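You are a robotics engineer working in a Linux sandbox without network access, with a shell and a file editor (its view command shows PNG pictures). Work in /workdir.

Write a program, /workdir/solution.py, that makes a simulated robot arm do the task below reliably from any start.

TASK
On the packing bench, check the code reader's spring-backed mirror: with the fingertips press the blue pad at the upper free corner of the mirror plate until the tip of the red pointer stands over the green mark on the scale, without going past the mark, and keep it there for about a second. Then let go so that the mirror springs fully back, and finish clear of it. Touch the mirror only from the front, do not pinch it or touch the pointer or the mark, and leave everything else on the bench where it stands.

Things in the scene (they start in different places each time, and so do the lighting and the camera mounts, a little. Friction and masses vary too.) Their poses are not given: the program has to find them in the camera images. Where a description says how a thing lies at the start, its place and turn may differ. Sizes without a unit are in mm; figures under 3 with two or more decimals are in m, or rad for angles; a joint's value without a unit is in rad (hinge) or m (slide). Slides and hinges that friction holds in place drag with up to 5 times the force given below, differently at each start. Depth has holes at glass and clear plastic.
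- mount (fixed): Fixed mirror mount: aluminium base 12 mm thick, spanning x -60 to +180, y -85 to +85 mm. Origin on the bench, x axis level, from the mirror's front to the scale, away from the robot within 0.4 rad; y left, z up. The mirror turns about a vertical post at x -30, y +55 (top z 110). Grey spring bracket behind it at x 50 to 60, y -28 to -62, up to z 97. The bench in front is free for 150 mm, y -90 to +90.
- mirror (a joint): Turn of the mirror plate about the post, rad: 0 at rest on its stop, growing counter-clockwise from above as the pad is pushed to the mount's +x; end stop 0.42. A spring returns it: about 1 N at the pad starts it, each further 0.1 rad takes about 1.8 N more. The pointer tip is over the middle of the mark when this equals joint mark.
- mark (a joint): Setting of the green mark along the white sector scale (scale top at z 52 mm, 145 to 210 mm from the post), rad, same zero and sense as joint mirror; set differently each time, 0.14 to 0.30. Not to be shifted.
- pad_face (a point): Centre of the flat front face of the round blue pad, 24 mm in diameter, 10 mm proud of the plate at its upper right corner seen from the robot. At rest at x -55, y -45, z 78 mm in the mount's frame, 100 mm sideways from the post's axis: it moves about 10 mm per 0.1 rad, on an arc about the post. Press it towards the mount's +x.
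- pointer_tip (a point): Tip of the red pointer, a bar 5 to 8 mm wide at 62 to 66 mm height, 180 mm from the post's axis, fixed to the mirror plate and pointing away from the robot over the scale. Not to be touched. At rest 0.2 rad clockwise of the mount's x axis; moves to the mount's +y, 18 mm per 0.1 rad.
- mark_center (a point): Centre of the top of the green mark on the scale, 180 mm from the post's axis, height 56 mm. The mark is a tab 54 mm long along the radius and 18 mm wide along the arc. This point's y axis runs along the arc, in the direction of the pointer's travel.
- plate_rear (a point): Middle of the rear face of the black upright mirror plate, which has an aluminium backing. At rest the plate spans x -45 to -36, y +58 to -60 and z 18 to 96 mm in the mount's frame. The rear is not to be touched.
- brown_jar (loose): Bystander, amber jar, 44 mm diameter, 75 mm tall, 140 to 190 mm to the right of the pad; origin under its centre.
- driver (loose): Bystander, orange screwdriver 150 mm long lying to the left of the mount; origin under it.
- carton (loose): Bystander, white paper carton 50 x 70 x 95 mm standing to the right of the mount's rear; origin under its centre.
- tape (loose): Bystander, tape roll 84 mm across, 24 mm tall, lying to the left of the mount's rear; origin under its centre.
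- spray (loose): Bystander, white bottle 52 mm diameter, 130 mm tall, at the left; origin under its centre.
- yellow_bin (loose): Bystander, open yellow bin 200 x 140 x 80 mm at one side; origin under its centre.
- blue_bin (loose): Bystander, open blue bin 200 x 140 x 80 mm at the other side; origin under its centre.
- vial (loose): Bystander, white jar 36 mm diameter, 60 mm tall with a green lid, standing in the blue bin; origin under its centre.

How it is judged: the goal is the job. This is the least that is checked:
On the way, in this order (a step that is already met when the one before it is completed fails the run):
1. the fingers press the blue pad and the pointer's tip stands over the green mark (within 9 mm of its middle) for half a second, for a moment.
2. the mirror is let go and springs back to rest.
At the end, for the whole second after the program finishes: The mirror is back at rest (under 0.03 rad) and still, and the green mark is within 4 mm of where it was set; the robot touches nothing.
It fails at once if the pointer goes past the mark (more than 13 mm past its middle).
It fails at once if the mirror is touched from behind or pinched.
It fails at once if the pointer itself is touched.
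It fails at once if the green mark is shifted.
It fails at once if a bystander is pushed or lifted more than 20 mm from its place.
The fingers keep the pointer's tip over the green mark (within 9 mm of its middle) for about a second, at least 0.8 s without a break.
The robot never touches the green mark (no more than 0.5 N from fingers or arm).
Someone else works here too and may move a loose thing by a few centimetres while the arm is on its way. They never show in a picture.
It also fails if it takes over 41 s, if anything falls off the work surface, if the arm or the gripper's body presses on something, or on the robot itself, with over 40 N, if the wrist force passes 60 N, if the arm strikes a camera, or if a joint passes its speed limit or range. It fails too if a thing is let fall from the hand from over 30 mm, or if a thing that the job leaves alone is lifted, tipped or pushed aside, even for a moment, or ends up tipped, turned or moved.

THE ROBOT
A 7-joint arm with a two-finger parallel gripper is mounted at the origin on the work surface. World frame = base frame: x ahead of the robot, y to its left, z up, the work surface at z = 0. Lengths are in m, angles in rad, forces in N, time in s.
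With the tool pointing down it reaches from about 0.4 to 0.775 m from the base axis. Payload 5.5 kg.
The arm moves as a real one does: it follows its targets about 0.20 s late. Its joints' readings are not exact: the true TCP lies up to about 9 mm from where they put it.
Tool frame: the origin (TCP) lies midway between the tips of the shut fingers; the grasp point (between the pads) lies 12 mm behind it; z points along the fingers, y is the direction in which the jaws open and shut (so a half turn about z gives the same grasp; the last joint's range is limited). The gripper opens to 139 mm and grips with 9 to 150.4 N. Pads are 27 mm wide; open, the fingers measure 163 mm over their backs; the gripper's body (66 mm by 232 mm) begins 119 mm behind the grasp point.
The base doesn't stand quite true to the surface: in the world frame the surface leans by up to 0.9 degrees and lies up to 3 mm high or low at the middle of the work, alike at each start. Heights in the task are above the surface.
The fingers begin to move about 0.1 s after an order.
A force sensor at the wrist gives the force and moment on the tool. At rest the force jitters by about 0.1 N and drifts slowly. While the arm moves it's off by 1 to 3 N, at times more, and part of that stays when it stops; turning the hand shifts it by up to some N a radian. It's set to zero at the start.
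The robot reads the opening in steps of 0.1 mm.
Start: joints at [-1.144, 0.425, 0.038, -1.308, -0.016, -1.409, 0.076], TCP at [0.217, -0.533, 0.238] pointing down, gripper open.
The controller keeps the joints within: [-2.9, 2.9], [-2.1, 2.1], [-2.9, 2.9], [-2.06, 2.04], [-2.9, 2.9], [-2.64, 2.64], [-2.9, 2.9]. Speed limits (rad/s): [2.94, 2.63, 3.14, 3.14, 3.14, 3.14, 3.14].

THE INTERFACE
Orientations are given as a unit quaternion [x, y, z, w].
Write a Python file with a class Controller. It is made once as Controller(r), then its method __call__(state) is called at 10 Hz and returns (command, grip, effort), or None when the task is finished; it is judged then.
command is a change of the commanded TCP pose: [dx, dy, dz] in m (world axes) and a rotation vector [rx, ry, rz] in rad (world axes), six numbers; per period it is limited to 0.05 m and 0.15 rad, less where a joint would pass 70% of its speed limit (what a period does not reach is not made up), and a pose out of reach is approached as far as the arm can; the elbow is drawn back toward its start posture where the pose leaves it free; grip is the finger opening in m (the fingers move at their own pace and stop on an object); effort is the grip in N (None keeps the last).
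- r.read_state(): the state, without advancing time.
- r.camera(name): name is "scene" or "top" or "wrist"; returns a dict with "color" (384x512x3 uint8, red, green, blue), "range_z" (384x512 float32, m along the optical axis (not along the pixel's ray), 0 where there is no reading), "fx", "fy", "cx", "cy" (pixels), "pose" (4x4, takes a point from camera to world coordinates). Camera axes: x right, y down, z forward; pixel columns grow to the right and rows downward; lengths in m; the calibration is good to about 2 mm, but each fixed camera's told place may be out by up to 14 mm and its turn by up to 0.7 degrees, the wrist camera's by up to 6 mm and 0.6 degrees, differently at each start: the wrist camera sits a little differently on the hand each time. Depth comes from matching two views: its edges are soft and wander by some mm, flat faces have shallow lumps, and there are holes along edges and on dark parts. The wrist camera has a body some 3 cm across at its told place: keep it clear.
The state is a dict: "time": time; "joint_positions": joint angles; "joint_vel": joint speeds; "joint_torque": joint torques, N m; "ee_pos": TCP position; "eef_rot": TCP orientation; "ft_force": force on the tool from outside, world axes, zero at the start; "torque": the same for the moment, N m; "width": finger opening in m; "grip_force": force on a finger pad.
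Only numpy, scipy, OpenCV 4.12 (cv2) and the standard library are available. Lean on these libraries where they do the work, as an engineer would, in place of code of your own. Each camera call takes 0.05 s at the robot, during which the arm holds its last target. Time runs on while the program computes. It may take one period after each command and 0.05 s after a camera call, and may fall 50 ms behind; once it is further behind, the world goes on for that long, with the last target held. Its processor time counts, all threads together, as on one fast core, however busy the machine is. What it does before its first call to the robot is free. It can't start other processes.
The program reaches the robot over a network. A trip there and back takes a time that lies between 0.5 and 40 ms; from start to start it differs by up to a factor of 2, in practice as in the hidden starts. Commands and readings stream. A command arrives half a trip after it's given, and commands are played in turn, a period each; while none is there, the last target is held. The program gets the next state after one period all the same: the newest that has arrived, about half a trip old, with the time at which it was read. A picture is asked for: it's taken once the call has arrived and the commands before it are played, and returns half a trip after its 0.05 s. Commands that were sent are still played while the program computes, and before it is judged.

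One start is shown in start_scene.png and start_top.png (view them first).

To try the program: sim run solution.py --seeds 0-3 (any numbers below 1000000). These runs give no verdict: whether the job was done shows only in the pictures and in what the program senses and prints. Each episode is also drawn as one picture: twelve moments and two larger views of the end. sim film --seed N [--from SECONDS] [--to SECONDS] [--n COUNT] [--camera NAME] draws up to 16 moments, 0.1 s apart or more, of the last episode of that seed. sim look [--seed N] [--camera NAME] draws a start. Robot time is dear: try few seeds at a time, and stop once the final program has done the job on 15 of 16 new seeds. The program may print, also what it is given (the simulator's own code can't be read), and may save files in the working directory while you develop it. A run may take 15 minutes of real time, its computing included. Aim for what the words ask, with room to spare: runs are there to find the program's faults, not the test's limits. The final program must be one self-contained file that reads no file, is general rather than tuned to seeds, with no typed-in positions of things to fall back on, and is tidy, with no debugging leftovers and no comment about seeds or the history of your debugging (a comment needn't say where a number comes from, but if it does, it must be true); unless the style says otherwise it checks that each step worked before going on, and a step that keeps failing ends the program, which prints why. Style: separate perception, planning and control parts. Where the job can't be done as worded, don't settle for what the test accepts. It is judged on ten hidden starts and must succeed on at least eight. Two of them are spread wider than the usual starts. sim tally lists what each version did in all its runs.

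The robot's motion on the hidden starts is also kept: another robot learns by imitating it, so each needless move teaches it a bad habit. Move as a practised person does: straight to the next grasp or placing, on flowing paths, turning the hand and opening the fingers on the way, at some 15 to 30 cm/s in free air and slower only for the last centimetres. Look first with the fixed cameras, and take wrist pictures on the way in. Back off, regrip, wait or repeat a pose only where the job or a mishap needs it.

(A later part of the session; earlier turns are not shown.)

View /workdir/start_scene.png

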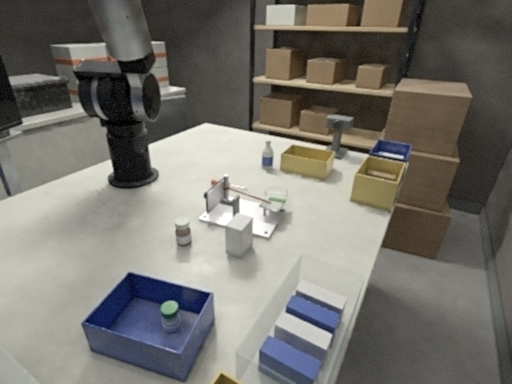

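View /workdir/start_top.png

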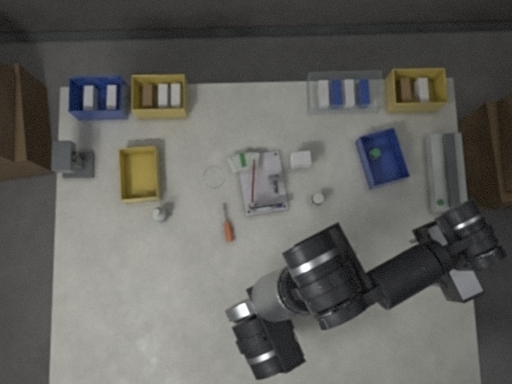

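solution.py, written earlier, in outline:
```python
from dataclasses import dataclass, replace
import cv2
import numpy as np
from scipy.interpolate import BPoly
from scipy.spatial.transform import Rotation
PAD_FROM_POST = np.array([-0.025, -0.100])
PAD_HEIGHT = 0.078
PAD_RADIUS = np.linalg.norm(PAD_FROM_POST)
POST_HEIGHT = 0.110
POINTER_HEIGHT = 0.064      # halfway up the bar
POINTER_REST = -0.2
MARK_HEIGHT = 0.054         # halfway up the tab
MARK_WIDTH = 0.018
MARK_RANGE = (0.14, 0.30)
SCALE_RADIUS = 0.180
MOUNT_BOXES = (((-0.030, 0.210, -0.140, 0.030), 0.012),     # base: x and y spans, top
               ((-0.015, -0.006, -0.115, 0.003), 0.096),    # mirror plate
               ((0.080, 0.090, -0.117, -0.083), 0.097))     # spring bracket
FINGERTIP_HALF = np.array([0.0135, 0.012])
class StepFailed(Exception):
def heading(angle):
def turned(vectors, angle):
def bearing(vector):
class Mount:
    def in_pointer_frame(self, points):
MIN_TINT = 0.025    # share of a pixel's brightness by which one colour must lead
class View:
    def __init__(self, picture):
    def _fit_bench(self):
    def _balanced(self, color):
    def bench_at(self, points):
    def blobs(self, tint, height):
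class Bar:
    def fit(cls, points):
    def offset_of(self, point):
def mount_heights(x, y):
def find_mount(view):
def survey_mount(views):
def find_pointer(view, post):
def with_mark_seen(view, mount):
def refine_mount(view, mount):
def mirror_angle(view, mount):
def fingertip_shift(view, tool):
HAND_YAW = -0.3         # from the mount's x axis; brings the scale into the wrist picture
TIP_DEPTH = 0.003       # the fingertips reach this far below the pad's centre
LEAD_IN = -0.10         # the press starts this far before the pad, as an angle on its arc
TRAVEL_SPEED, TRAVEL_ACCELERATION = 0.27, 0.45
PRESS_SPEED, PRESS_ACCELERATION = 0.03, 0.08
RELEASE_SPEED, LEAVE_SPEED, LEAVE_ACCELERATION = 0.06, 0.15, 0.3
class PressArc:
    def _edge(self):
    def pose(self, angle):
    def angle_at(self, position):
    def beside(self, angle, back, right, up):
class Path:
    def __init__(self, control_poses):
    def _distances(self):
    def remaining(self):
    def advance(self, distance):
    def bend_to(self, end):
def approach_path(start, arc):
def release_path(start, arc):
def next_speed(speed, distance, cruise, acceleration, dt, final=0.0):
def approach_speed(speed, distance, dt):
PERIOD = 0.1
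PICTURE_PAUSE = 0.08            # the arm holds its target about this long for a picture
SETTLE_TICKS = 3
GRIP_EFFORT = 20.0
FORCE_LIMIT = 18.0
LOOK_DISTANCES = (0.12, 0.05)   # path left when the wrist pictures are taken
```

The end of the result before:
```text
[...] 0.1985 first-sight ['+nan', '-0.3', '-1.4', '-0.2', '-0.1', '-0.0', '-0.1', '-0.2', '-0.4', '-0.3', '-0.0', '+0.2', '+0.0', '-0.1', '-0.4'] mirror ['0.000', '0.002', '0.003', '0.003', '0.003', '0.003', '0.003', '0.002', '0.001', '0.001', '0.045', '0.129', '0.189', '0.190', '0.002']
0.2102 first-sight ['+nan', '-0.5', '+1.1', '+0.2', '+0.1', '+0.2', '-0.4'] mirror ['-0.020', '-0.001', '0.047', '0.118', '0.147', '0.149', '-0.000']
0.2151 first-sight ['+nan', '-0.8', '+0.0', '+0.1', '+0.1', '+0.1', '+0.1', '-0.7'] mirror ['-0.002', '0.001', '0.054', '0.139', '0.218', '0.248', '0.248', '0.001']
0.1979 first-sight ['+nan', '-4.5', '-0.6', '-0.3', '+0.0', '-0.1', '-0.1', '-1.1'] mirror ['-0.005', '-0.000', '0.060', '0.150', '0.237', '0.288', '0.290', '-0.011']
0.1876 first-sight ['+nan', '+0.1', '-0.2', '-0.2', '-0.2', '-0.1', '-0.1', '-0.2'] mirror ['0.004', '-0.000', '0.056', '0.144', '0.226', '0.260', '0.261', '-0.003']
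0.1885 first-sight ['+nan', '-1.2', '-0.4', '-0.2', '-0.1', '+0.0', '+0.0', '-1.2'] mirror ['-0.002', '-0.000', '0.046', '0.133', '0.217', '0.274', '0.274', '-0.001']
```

```bash
cd /workdir; mv data/run_* old/; cat solution.py devtail.py > dev.py; sim run dev.py --seeds 300-305 | grep -v drawn
```

```text
seed 300: ran (8.52 s)
  peaks (forces smoothed over 0.04 s; joint_speed as a share of its limit): {'wrist_N': 6.0, 'joint_speed': 0.23}
  printed:
    1.95 reloc dpost [1.4 6.4] yaw -0.206 (-0.026) mark nan->nan bench -2.6 shift [-2.2 -3.7] pad [ 0.412 -0.133]
    2.24 reloc dpost [-0.9  0.8] yaw -0.208 (-0.002) mark nan->0.261 bench -2.2 shift [-2.5 -3.8] pad [ 0.412 -0.132]
    3.63 hand 0.044 mirror 0.063 mark 0.269 tip_err_mm -37.1 F 3.2
    4.03 hand 0.130 mirror 0.149 mark 0.270 tip_err_mm -21.7 F 4.3
    4.43 hand 0.211 mirror 0.228 mark 0.270 tip_err_mm -7.6 F 5.5
    4.92 hand 0.243 mirror 0.261 mark 0.270 tip_err_mm -1.7 F 5.6
    5.72 hand 0.244 mirror 0.261 mark 0.270 tip_err_mm -1.7 F 5.6
    Done: the pointer was held over the mark and the mirror sprang back.
    run_-72.3031_0.1615 q4min -2.039 q3 -0.12..0.16 cpu max 0.272
seed 301: ran (8.78 s)
  peaks (forces smoothed over 0.04 s; joint_speed as a share of its limit): {'wrist_N': 6.66, 'joint_speed': 0.19}
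  printed:
    2.12 reloc dpost [-3.9 10.9] yaw 0.336 (+0.016) mark nan->nan bench -1.5 shift [-2.7  1.3] pad [ 0.443 -0.077]
    2.41 reloc dpost [-0.9  0.3] yaw 0.335 (-0.002) mark nan->0.281 bench -1.9 shift [-2.8  1.1] pad [ 0.442 -0.076]
    3.79 hand 0.043 mirror 0.052 mark 0.286 tip_err_mm -42.0 F 2.4
    4.17 hand 0.129 mirror 0.139 mark 0.287 tip_err_mm -26.6 F 2.4
    4.54 hand 0.215 mirror 0.224 mark 0.287 tip_err_mm -11.4 F 3.5
    5.12 hand 0.267 mirror 0.278 mark 0.287 tip_err_mm -1.6 F 5.0
    5.91 hand 0.267 mirror 0.278 mark 0.287 tip_err_mm -1.6 F 5.0
    Done: the pointer was held over the mark and the mirror sprang back.
    run_-72.2992_0.1819 q4min -2.023 q3 -0.08..0.23 cpu max 0.282
seed 302: ran (8.42 s)
  peaks (forces smoothed over 0.04 s; joint_speed as a share of its limit): {'wrist_N': 4.49, 'joint_speed': 0.18}
  printed:
    2.35 reloc dpost [-15.1   7.1] yaw 0.036 (-0.004) mark nan->nan bench -1.2 shift [-5.9 -1. ] pad [ 0.494 -0.052]
    2.64 reloc dpost [-0.7  0.4] yaw 0.038 (+0.002) mark nan->0.170 bench -1.1 shift [-5.9 -1.1] pad [ 0.493 -0.052]
    4.03 hand 0.044 mirror 0.058 mark 0.177 tip_err_mm -21.3 F 3.2
    4.43 hand 0.123 mirror 0.137 mark 0.177 tip_err_mm -7.2 F 4.8
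    4.93 hand 0.156 mirror 0.169 mark 0.177 tip_err_mm -1.3 F 5.2
    5.72 hand 0.158 mirror 0.171 mark 0.176 tip_err_mm -1.0 F 5.0
    Done: the pointer was held over the mark and the mirror sprang back.
    run_-72.2959_0.2145 q4min -1.916 q3 -0.02..0.24 cpu max 0.262
seed 303: ran (8.42 s)
  peaks (forces smoothed over 0.04 s; joint_speed as a share of its limit): {'wrist_N': 6.45, 'joint_speed': 0.18}
  printed:
    1.85 reloc dpost [0.3 2.3] yaw -0.167 (-0.007) mark nan->nan bench -2.4 shift [ 2.4 -3.3] pad [ 0.434 -0.174]
    2.14 reloc dpost [-0.3  1.8] yaw -0.182 (-0.014) mark nan->0.268 bench -2.3 shift [ 2.3 -3.1] pad [ 0.432 -0.172]
    3.53 hand 0.044 mirror 0.065 mark 0.271 tip_err_mm -36.9 F 4.6
    3.93 hand 0.130 mirror 0.151 mark 0.273 tip_err_mm -21.9 F 5.8
    4.33 hand 0.210 mirror 0.225 mark 0.271 tip_err_mm -8.2 F 7.2
    4.83 hand 0.244 mirror 0.260 mark 0.271 tip_err_mm -2.0 F 7.6
    5.62 hand 0.245 mirror 0.260 mark 0.271 tip_err_mm -2.0 F 7.6
    Done: the pointer was held over the mark and the mirror sprang back.
    run_-72.2972_0.2042 q4min -1.972 q3 -0.07..0.16 cpu max 0.291
seed 304: ran (8.42 s)
  peaks (forces smoothed over 0.04 s; joint_speed as a share of its limit): {'wrist_N': 5.22, 'joint_speed': 0.39}
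  printed:
    2.25 reloc dpost [11.7  3.5] yaw 0.065 (-0.035) mark nan->nan bench -2.8 shift [3.8 2.6] pad [ 0.413 -0.039]
    2.54 reloc dpost [-1.   0.3] yaw 0.076 (+0.011) mark nan->0.179 bench -2.7 shift [3.7 2.6] pad [ 0.413 -0.039]
    3.93 hand 0.043 mirror 0.051 mark 0.188 tip_err_mm -24.7 F 1.8
    4.33 hand 0.128 mirror 0.130 mark 0.190 tip_err_mm -10.8 F 2.2
    4.93 hand 0.181 mirror 0.179 mark 0.188 tip_err_mm -1.5 F 2.1
    5.72 hand 0.183 mirror 0.181 mark 0.189 tip_err_mm -1.4 F 3.9
    Done: the pointer was held over the mark and the mirror sprang back.
    run_-72.3033_0.1958 q4min -2.048 q3 -0.18..0.17 cpu max 0.277
seed 305: ran (8.52 s)
  peaks (forces smoothed over 0.04 s; joint_speed as a share of its limit): {'wrist_N': 4.41, 'joint_speed': 0.25}
  printed:
    2.45 reloc dpost [ 0.6 -6.7] yaw 0.036 (-0.024) mark nan->nan bench -3.7 shift [ 0.1 -1.7] pad [0.443 0.017]
    2.74 reloc dpost [-0.4  0. ] yaw 0.038 (+0.002) mark nan->0.152 bench -3.7 shift [ 0.2 -2. ] pad [0.443 0.017]
    4.13 hand 0.044 mirror 0.053 mark 0.152 tip_err_mm -17.8 F 2.5
    4.53 hand 0.117 mirror 0.126 mark 0.155 tip_err_mm -5.2 F 3.9
    5.03 hand 0.139 mirror 0.149 mark 0.154 tip_err_mm -0.9 F 4.2
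    5.83 hand 0.140 mirror 0.151 mark 0.154 tip_err_mm -0.6 F 4.2
    Done: the pointer was held over the mark and the mirror sprang back.
    run_-72.3007_0.1790 q4min -2.040 q3 -0.08..0.23 cpu max 0.269
6 run
```

```bash
cd /workdir; sim run dev.py --seeds 306-311 | grep -v drawn; sim run solution.py --seeds 312-315
cat > t5.py <<'E'
from solution import *
import pickle,glob
ims=[]
for f in sorted(glob.glob('data/run_*')):
    log,pics,a=pickle.load(open(f,'rb')); m=Mount(a['post'],a['yaw'],a['bench'],a['mark']); arc=PressArc(m,a['shift'])
    t=np.array([l['time'] for l in log]); P=np.array([l['ee_pos'] for l in log]); h=np.array([arc.angle_at(p) for p in P])
    k=np.argmax(np.where(P[:,2]<.09,h,-9)); v=View(pics[-2][2]); off=mirror_angle(v,m)-h[k]
    tt=np.arange(t[0],t[-1],.01); e=(np.interp(tt,t,h)+off-m.mark)*180; low=np.interp(tt,t,P[:,2])<.09
    rel=turned(P[:,:2]-arc.pose(0)[:2],-m.yaw); z=P[:,2]-m.bench
    print(f[-10:-4],'in9mm %.2f s  in4mm %.2f s  max %+.1f'%((low&(abs(e)<9)).sum()*.01,(low&(abs(e)<4)).sum()*.01,e[low].max()),'min z beside %.3f'%z[rel[:,1]<-.07].min(),'rest %.3f'%mirror_angle(View(pics[-1][2]),m))
    ims.append(pics[-2][2]['color'][:250,:290,::-1])
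cv2.imwrite('pics/a.png',cv2.resize(np.vstack([np.hstack(ims[i:i+4]) for i in(0,4,8)]),None,fx=1.6,fy=1.6))
E
python3 t5.py; sim tally
```

View /workdir/pics/a.png

```text
seed 306: ran (9.22 s)
  peaks (forces smoothed over 0.04 s; joint_speed as a share of its limit): {'wrist_N': 6.92, 'joint_speed': 0.18}
  printed:
    2.45 reloc dpost [2.9 6.9] yaw 0.283 (+0.003) mark nan->nan bench -3.3 shift [-2.8 -2.7] pad [ 0.524 -0.017]
    2.74 reloc dpost [-0.4  0.3] yaw 0.286 (+0.003) mark nan->0.293 bench -3.0 shift [-2.8 -2.7] pad [ 0.524 -0.016]
    4.13 hand 0.044 mirror 0.061 mark 0.299 tip_err_mm -42.8 F 5.0
    4.53 hand 0.129 mirror 0.146 mark 0.299 tip_err_mm -27.6 F 6.8
    4.93 hand 0.215 mirror 0.227 mark 0.300 tip_err_mm -13.2 F 8.1
    5.53 hand 0.277 mirror 0.290 mark 0.300 tip_err_mm -1.7 F 9.0
    6.32 hand 0.277 mirror 0.291 mark 0.300 tip_err_mm -1.6 F 8.5
    Done: the pointer was held over the mark and the mirror sprang back.
    run_-72.2941_0.2044 q4min -1.861 q3 -0.00..0.27 cpu max 0.336
seed 307: ran (8.62 s)
  peaks (forces smoothed over 0.04 s; joint_speed as a share of its limit): {'wrist_N': 4.64, 'joint_speed': 0.19}
  printed:
    2.55 reloc dpost [ 3.9 -8.3] yaw 0.326 (-0.014) mark nan->nan bench -1.6 shift [ 2.5 -6.6] pad [0.478 0.046]
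    2.84 reloc dpost [0.5 0.5] yaw 0.326 (-0.001) mark nan->nan bench -1.6 shift [ 2.7 -6.4] pad [0.478 0.046]
    4.23 hand 0.044 mirror 0.050 mark 0.181 tip_err_mm -23.6 F 4.9
    4.63 hand 0.126 mirror 0.131 mark 0.181 tip_err_mm -8.9 F 6.3
    5.13 hand 0.168 mirror 0.173 mark 0.181 tip_err_mm -1.4 F 6.4
    5.92 hand 0.170 mirror 0.176 mark 0.181 tip_err_mm -0.8 F 6.9
    Done: the pointer was held over the mark and the mirror sprang back.
    run_-72.3022_0.1666 q4min -1.981 q3 -0.01..0.30 cpu max 0.359
seed 308: ran (7.83 s)
  peaks (forces smoothed over 0.04 s; joint_speed as a share of its limit): {'wrist_N': 4.88, 'joint_speed': 0.37}
  printed:
    1.83 reloc dpost [11.7  8.2] yaw -0.005 (-0.005) mark nan->nan bench 0.2 shift [5.2 3.4] pad [ 0.391 -0.138]
    2.12 reloc dpost [-1.1  0.1] yaw 0.008 (+0.013) mark nan->0.176 bench -0.1 shift [5.3 3.5] pad [ 0.391 -0.139]
    3.50 hand 0.044 mirror 0.060 mark 0.183 tip_err_mm -22.1 F 3.2
    3.88 hand 0.125 mirror 0.138 mark 0.182 tip_err_mm -7.8 F 4.1
    4.37 hand 0.161 mirror 0.175 mark 0.181 tip_err_mm -1.1 F 4.4
    5.15 hand 0.163 mirror 0.178 mark 0.181 tip_err_mm -0.7 F 4.7
    Done: the pointer was held over the mark and the mirror sprang back.
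    run_-72.2970_0.1810 q4min -2.048 q3 -0.17..0.15 cpu max 0.354
seed 309: ran (8.12 s)
  peaks (forces smoothed over 0.04 s; joint_speed as a share of its limit): {'wrist_N': 4.77, 'joint_speed': 0.19}
  printed:
    2.12 reloc dpost [-9.8  8. ] yaw 0.077 (-0.003) mark nan->nan bench -0.7 shift [2.8 1.3] pad [ 0.446 -0.074]
    2.41 reloc dpost [-0.8  0.1] yaw 0.082 (+0.006) mark nan->0.181 bench -0.9 shift [2.9 1.5] pad [ 0.446 -0.074]
    3.79 hand 0.044 mirror 0.058 mark 0.186 tip_err_mm -23.1 F 2.5
    4.17 hand 0.126 mirror 0.139 mark 0.187 tip_err_mm -8.7 F 2.6
    4.66 hand 0.166 mirror 0.180 mark 0.187 tip_err_mm -1.2 F 2.6
    5.44 hand 0.169 mirror 0.183 mark 0.187 tip_err_mm -0.7 F 2.6
    Done: the pointer was held over the mark and the mirror sprang back.
    run_-72.2964_0.1865 q4min -2.017 q3 -0.06..0.22 cpu max 0.355
seed 310: ran (8.42 s)
  peaks (forces smoothed over 0.04 s; joint_speed as a share of its limit): {'wrist_N': 4.73, 'joint_speed': 0.19}
  printed:
    2.35 reloc dpost [ 6.8 19.4] yaw 0.124 (-0.016) mark nan->nan bench -0.8 shift [2. 1.] pad [ 0.465 -0.013]
    2.64 reloc dpost [-1.3 -0.7] yaw 0.142 (+0.017) mark nan->0.181 bench -0.9 shift [2. 1.] pad [ 0.465 -0.014]
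    4.03 hand 0.044 mirror 0.051 mark 0.182 tip_err_mm -23.7 F 4.7
    4.43 hand 0.127 mirror 0.133 mark 0.185 tip_err_mm -9.2 F 6.2
    4.93 hand 0.170 mirror 0.179 mark 0.182 tip_err_mm -0.7 F 6.4
    5.72 hand 0.173 mirror 0.181 mark 0.182 tip_err_mm -0.1 F 6.8
    Done: the pointer was held over the mark and the mirror sprang back.
    run_-72.3015_0.1953 q4min -2.002 q3 -0.03..0.25 cpu max 0.276
seed 311: ran (8.42 s)
  peaks (forces smoothed over 0.04 s; joint_speed as a share of its limit): {'wrist_N': 4.42, 'joint_speed': 0.2}
  printed:
    2.35 reloc dpost [-4.5 -8.5] yaw 0.152 (-0.008) mark nan->nan bench -2.3 shift [1.1 0. ] pad [ 0.456 -0.03 ]
    2.64 reloc dpost [-0.5  0.9] yaw 0.152 (-0.001) mark nan->0.163 bench -2.9 shift [1.2 0.1] pad [ 0.456 -0.029]
    4.03 hand 0.044 mirror 0.060 mark 0.163 tip_err_mm -18.5 F 3.4
    4.43 hand 0.118 mirror 0.134 mark 0.168 tip_err_mm -6.1 F 4.2
    4.93 hand 0.145 mirror 0.162 mark 0.168 tip_err_mm -1.0 F 4.9
    5.72 hand 0.147 mirror 0.164 mark 0.167 tip_err_mm -0.7 F 4.7
    Done: the pointer was held over the mark and the mirror sprang back.
    run_-72.2948_0.2084 q4min -2.017 q3 -0.05..0.25 cpu max 0.255
6 run
seed 312: ran (8.52 s)
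  peaks (forces smoothed over 0.04 s; joint_speed as a share of its limit): {'wrist_N': 5.54, 'joint_speed': 0.22}
  printed:
    Done: the pointer was held over the mark and the mirror sprang back.
seed 313: ran (8.52 s)
  peaks (forces smoothed over 0.04 s; joint_speed as a share of its limit): {'wrist_N': 5.84, 'joint_speed': 0.18}
  printed:
    Done: the pointer was held over the mark and the mirror sprang back.
seed 314: ran (8.12 s)
  peaks (forces smoothed over 0.04 s; joint_speed as a share of its limit): {'wrist_N': 4.4, 'joint_speed': 0.18}
  printed:
    Done: the pointer was held over the mark and the mirror sprang back.
seed 315: ran (9.32 s)
  peaks (forces smoothed over 0.04 s; joint_speed as a share of its limit): {'wrist_N': 7.12, 'joint_speed': 0.37}
  printed:
    Done: the pointer was held over the mark and the mirror sprang back.
seed 312 drawn, picture: /workdir/pics/film_36_312.png
seed 313 drawn, picture: /workdir/pics/film_36_313.png
seed 314 drawn, picture: /workdir/pics/film_36_314.png
seed 315 drawn, picture: /workdir/pics/film_36_315.png
4 run
0.2044 in9mm 1.66 s  in4mm 1.35 s  max -1.6 min z beside 0.173 rest -0.000
0.2084 in9mm 1.79 s  in4mm 1.50 s  max -0.7 min z beside 0.178 rest 0.002
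0.2145 in9mm 1.73 s  in4mm 1.47 s  max -1.0 min z beside 0.173 rest -0.002
0.1865 in9mm 1.65 s  in4mm 1.43 s  max -0.7 min z beside 0.179 rest 0.001
0.1810 in9mm 1.69 s  in4mm 1.45 s  max -0.7 min z beside 0.185 rest 0.001
0.2042 in9mm 1.68 s  in4mm 1.38 s  max -2.0 min z beside 0.185 rest -0.004
0.1819 in9mm 1.68 s  in4mm 1.41 s  max -1.6 min z beside 0.174 rest 0.002
0.1790 in9mm 1.85 s  in4mm 1.55 s  max -0.6 min z beside 0.179 rest -0.001
0.1953 in9mm 1.69 s  in4mm 1.47 s  max -0.1 min z beside 0.149 rest -0.002
0.1666 in9mm 1.67 s  in4mm 1.44 s  max -0.8 min z beside 0.176 rest 0.001
0.1615 in9mm 1.71 s  in4mm 1.43 s  max -1.7 min z beside 0.182 rest -0.001
0.1958 in9mm 1.70 s  in4mm 1.39 s  max -1.4 min z beside 0.177 rest 0.011
version 1, dump.py: 6 runs, on seeds 0-5; peak wrist force 0 N, highest fall 0 mm, largest shift of a thing to be left alone 0 mm
version 2, explore.py: 1 runs, on seeds 3; peak wrist force 2 N, highest fall 0 mm, largest shift of a thing to be left alone 0 mm
version 3, dev.py: 2 runs, on seeds 0,3; peak wrist force 7 N, highest fall 0 mm, largest shift of a thing to be left alone 0 mm
version 4, dev.py: 4 runs, on seeds 100-103; peak wrist force 7 N, highest fall 0 mm, largest shift of a thing to be left alone 0 mm
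version 5, miss.py: 1 runs, on seeds 101; peak wrist force 5 N, highest fall 0 mm, largest shift of a thing to be left alone 0 mm
version 6, dev.py: 6 runs, on seeds 200-205; peak wrist force 6 N, highest fall 0 mm, largest shift of a thing to be left alone 0 mm
version 7, dev.py: 12 runs, on seeds 300-311; peak wrist force 7 N, highest fall 0 mm, largest shift of a thing to be left alone 0 mm
version 8, solution.py as it stands: 4 runs, on seeds 312-315; peak wrist force 7 N, highest fall 0 mm, largest shift of a thing to be left alone 0 mm
```

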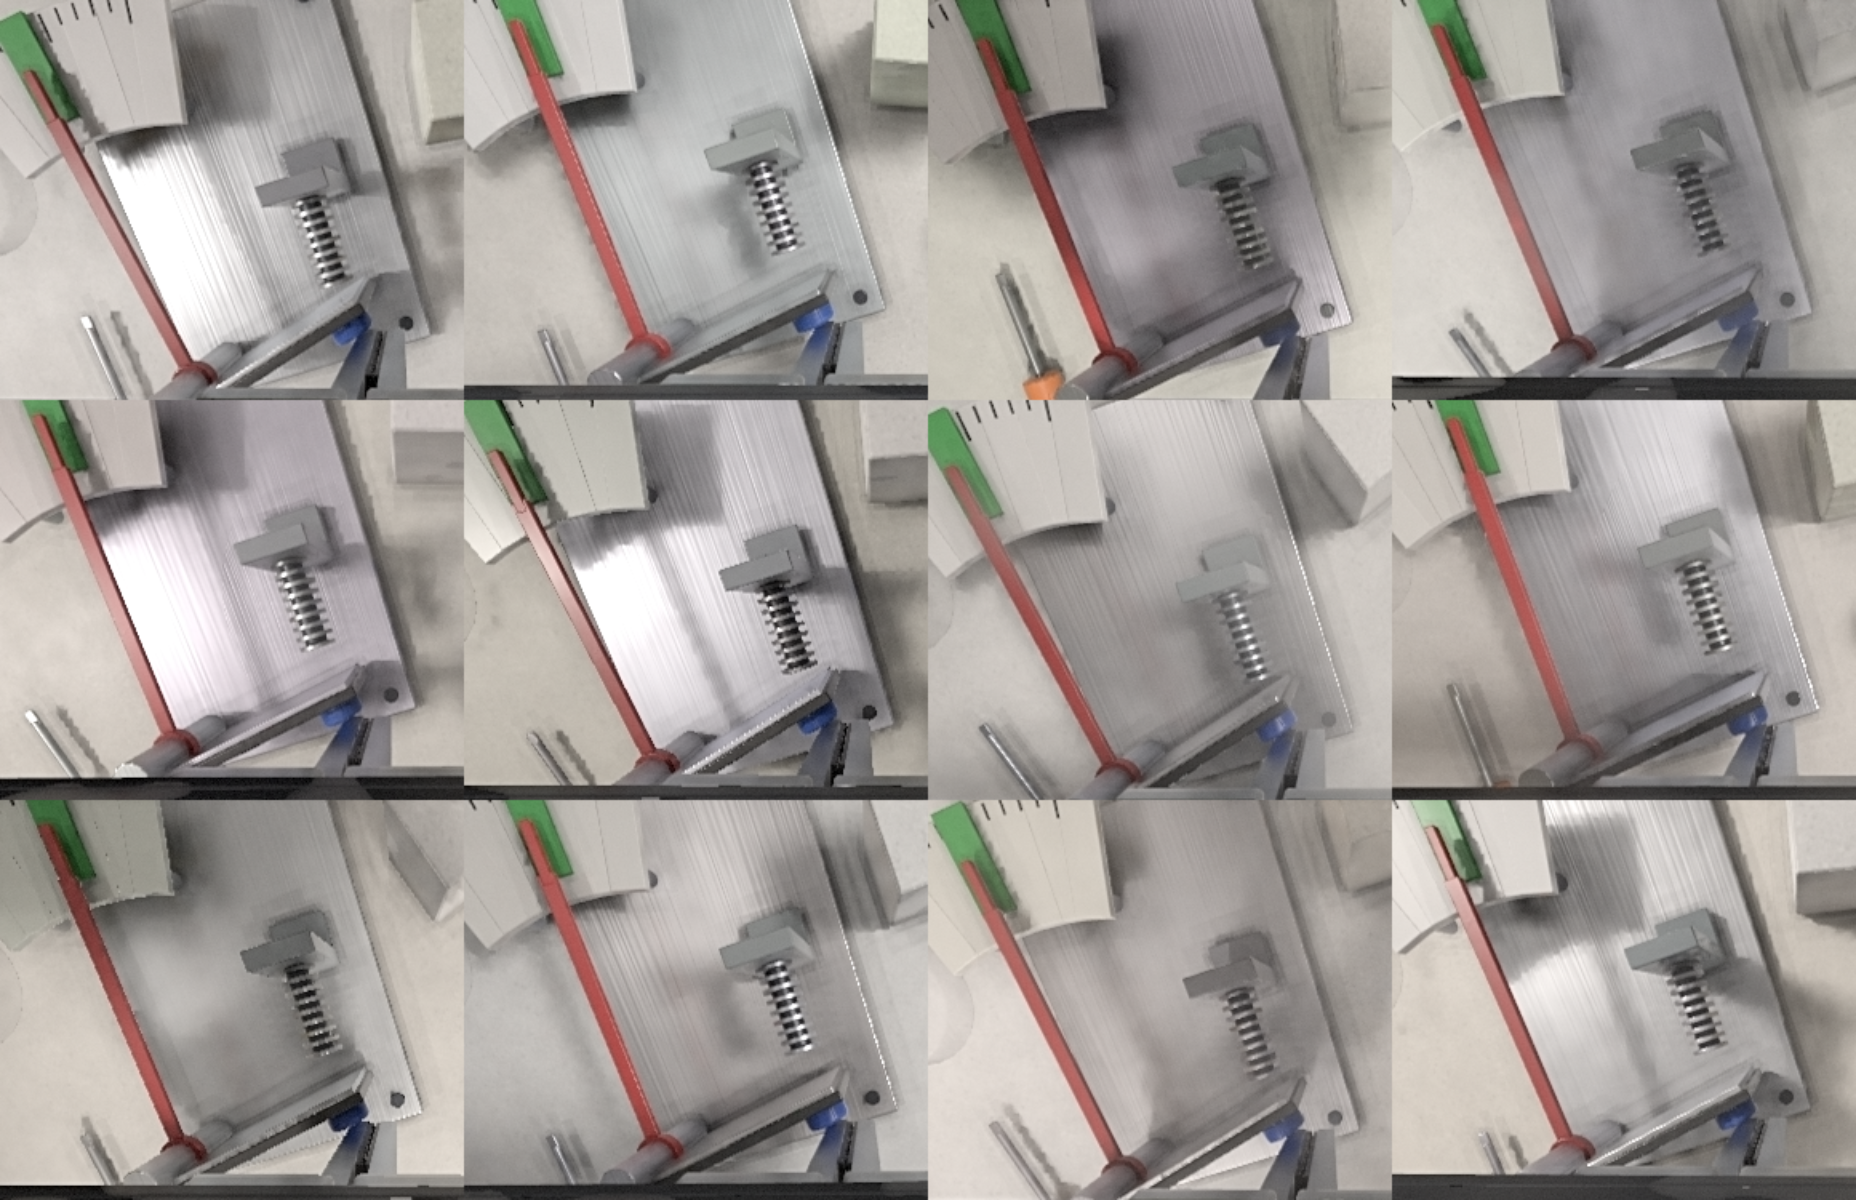

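```bash
cd /workdir; for s in 312 313 314 315; do sim film --seed $s --from 3.5 --to 8 --n 4 --camera wrist; done | tee f.txt; python3 - <<'E'
import re,cv2,numpy as np
fs=re.findall(r'/workdir/\S+png',open('f.txt').read()); ims=[cv2.imread(f) for f in fs]; print([i.shape for i in ims])
cv2.imwrite('pics/a.png',np.vstack(ims))
E
mkdir -p dev; mv coarse.py dump.py explore.py kin.py off.py stress.py t*.py v*.py miss.py dev.py devtail.py f.txt old data dev/; python3 -m pyflakes solution.py 2>/dev/null; grep -n "print\|open(" solution.py; ls
```

View /workdir/pics/a.png

```text
picture: /workdir/pics/part_0_312.png
picture: /workdir/pics/part_1_313.png
picture: /workdir/pics/part_2_314.png
picture: /workdir/pics/part_3_315.png
[(900, 1200, 3), (900, 1200, 3), (900, 1200, 3), (900, 1200, 3)]
402:            print(f"Stopped: {failure}.")
418:                print(f"Press {attempt} failed: {failure}.")
423:        print("Done: the pointer was held over the mark and the mirror sprang back.")
dev
pics
solution.py
start_scene.png
start_top.png
```

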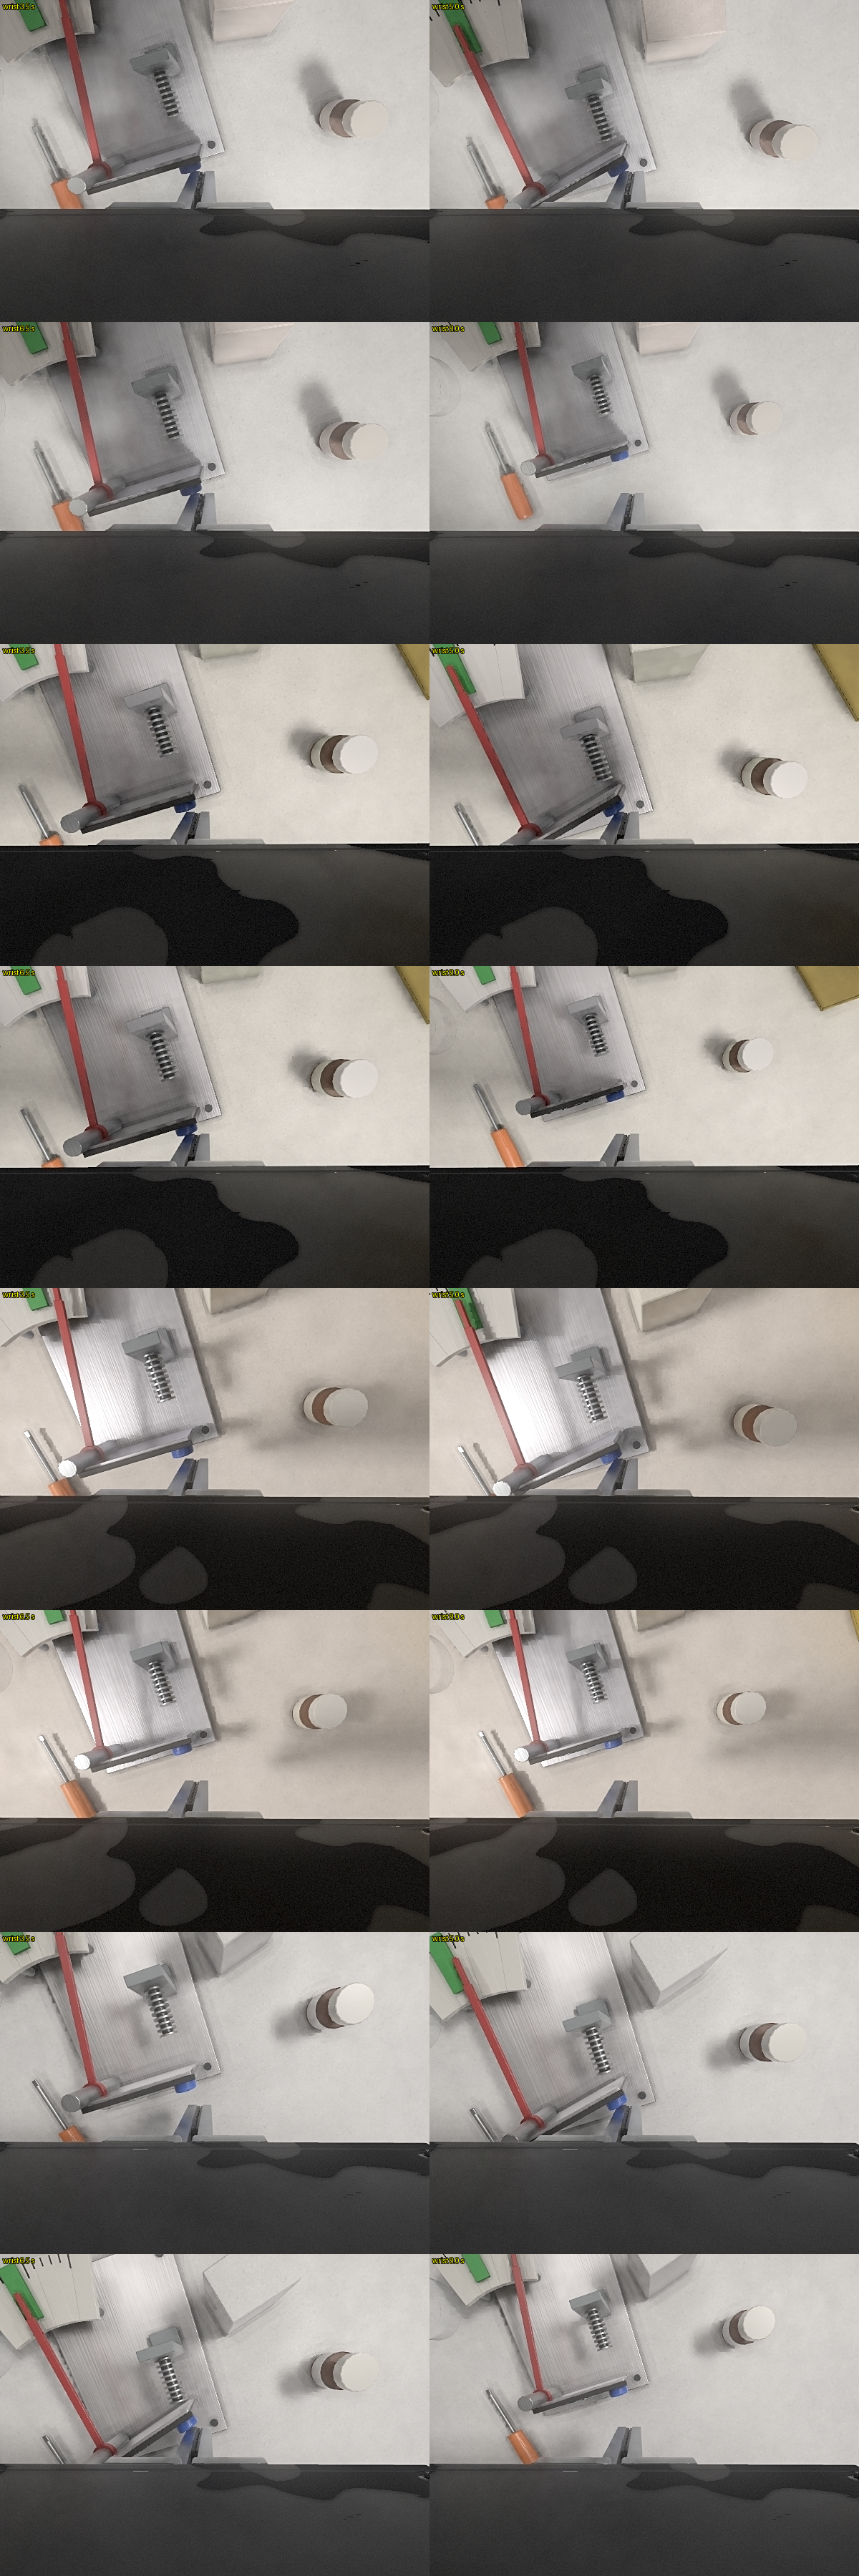

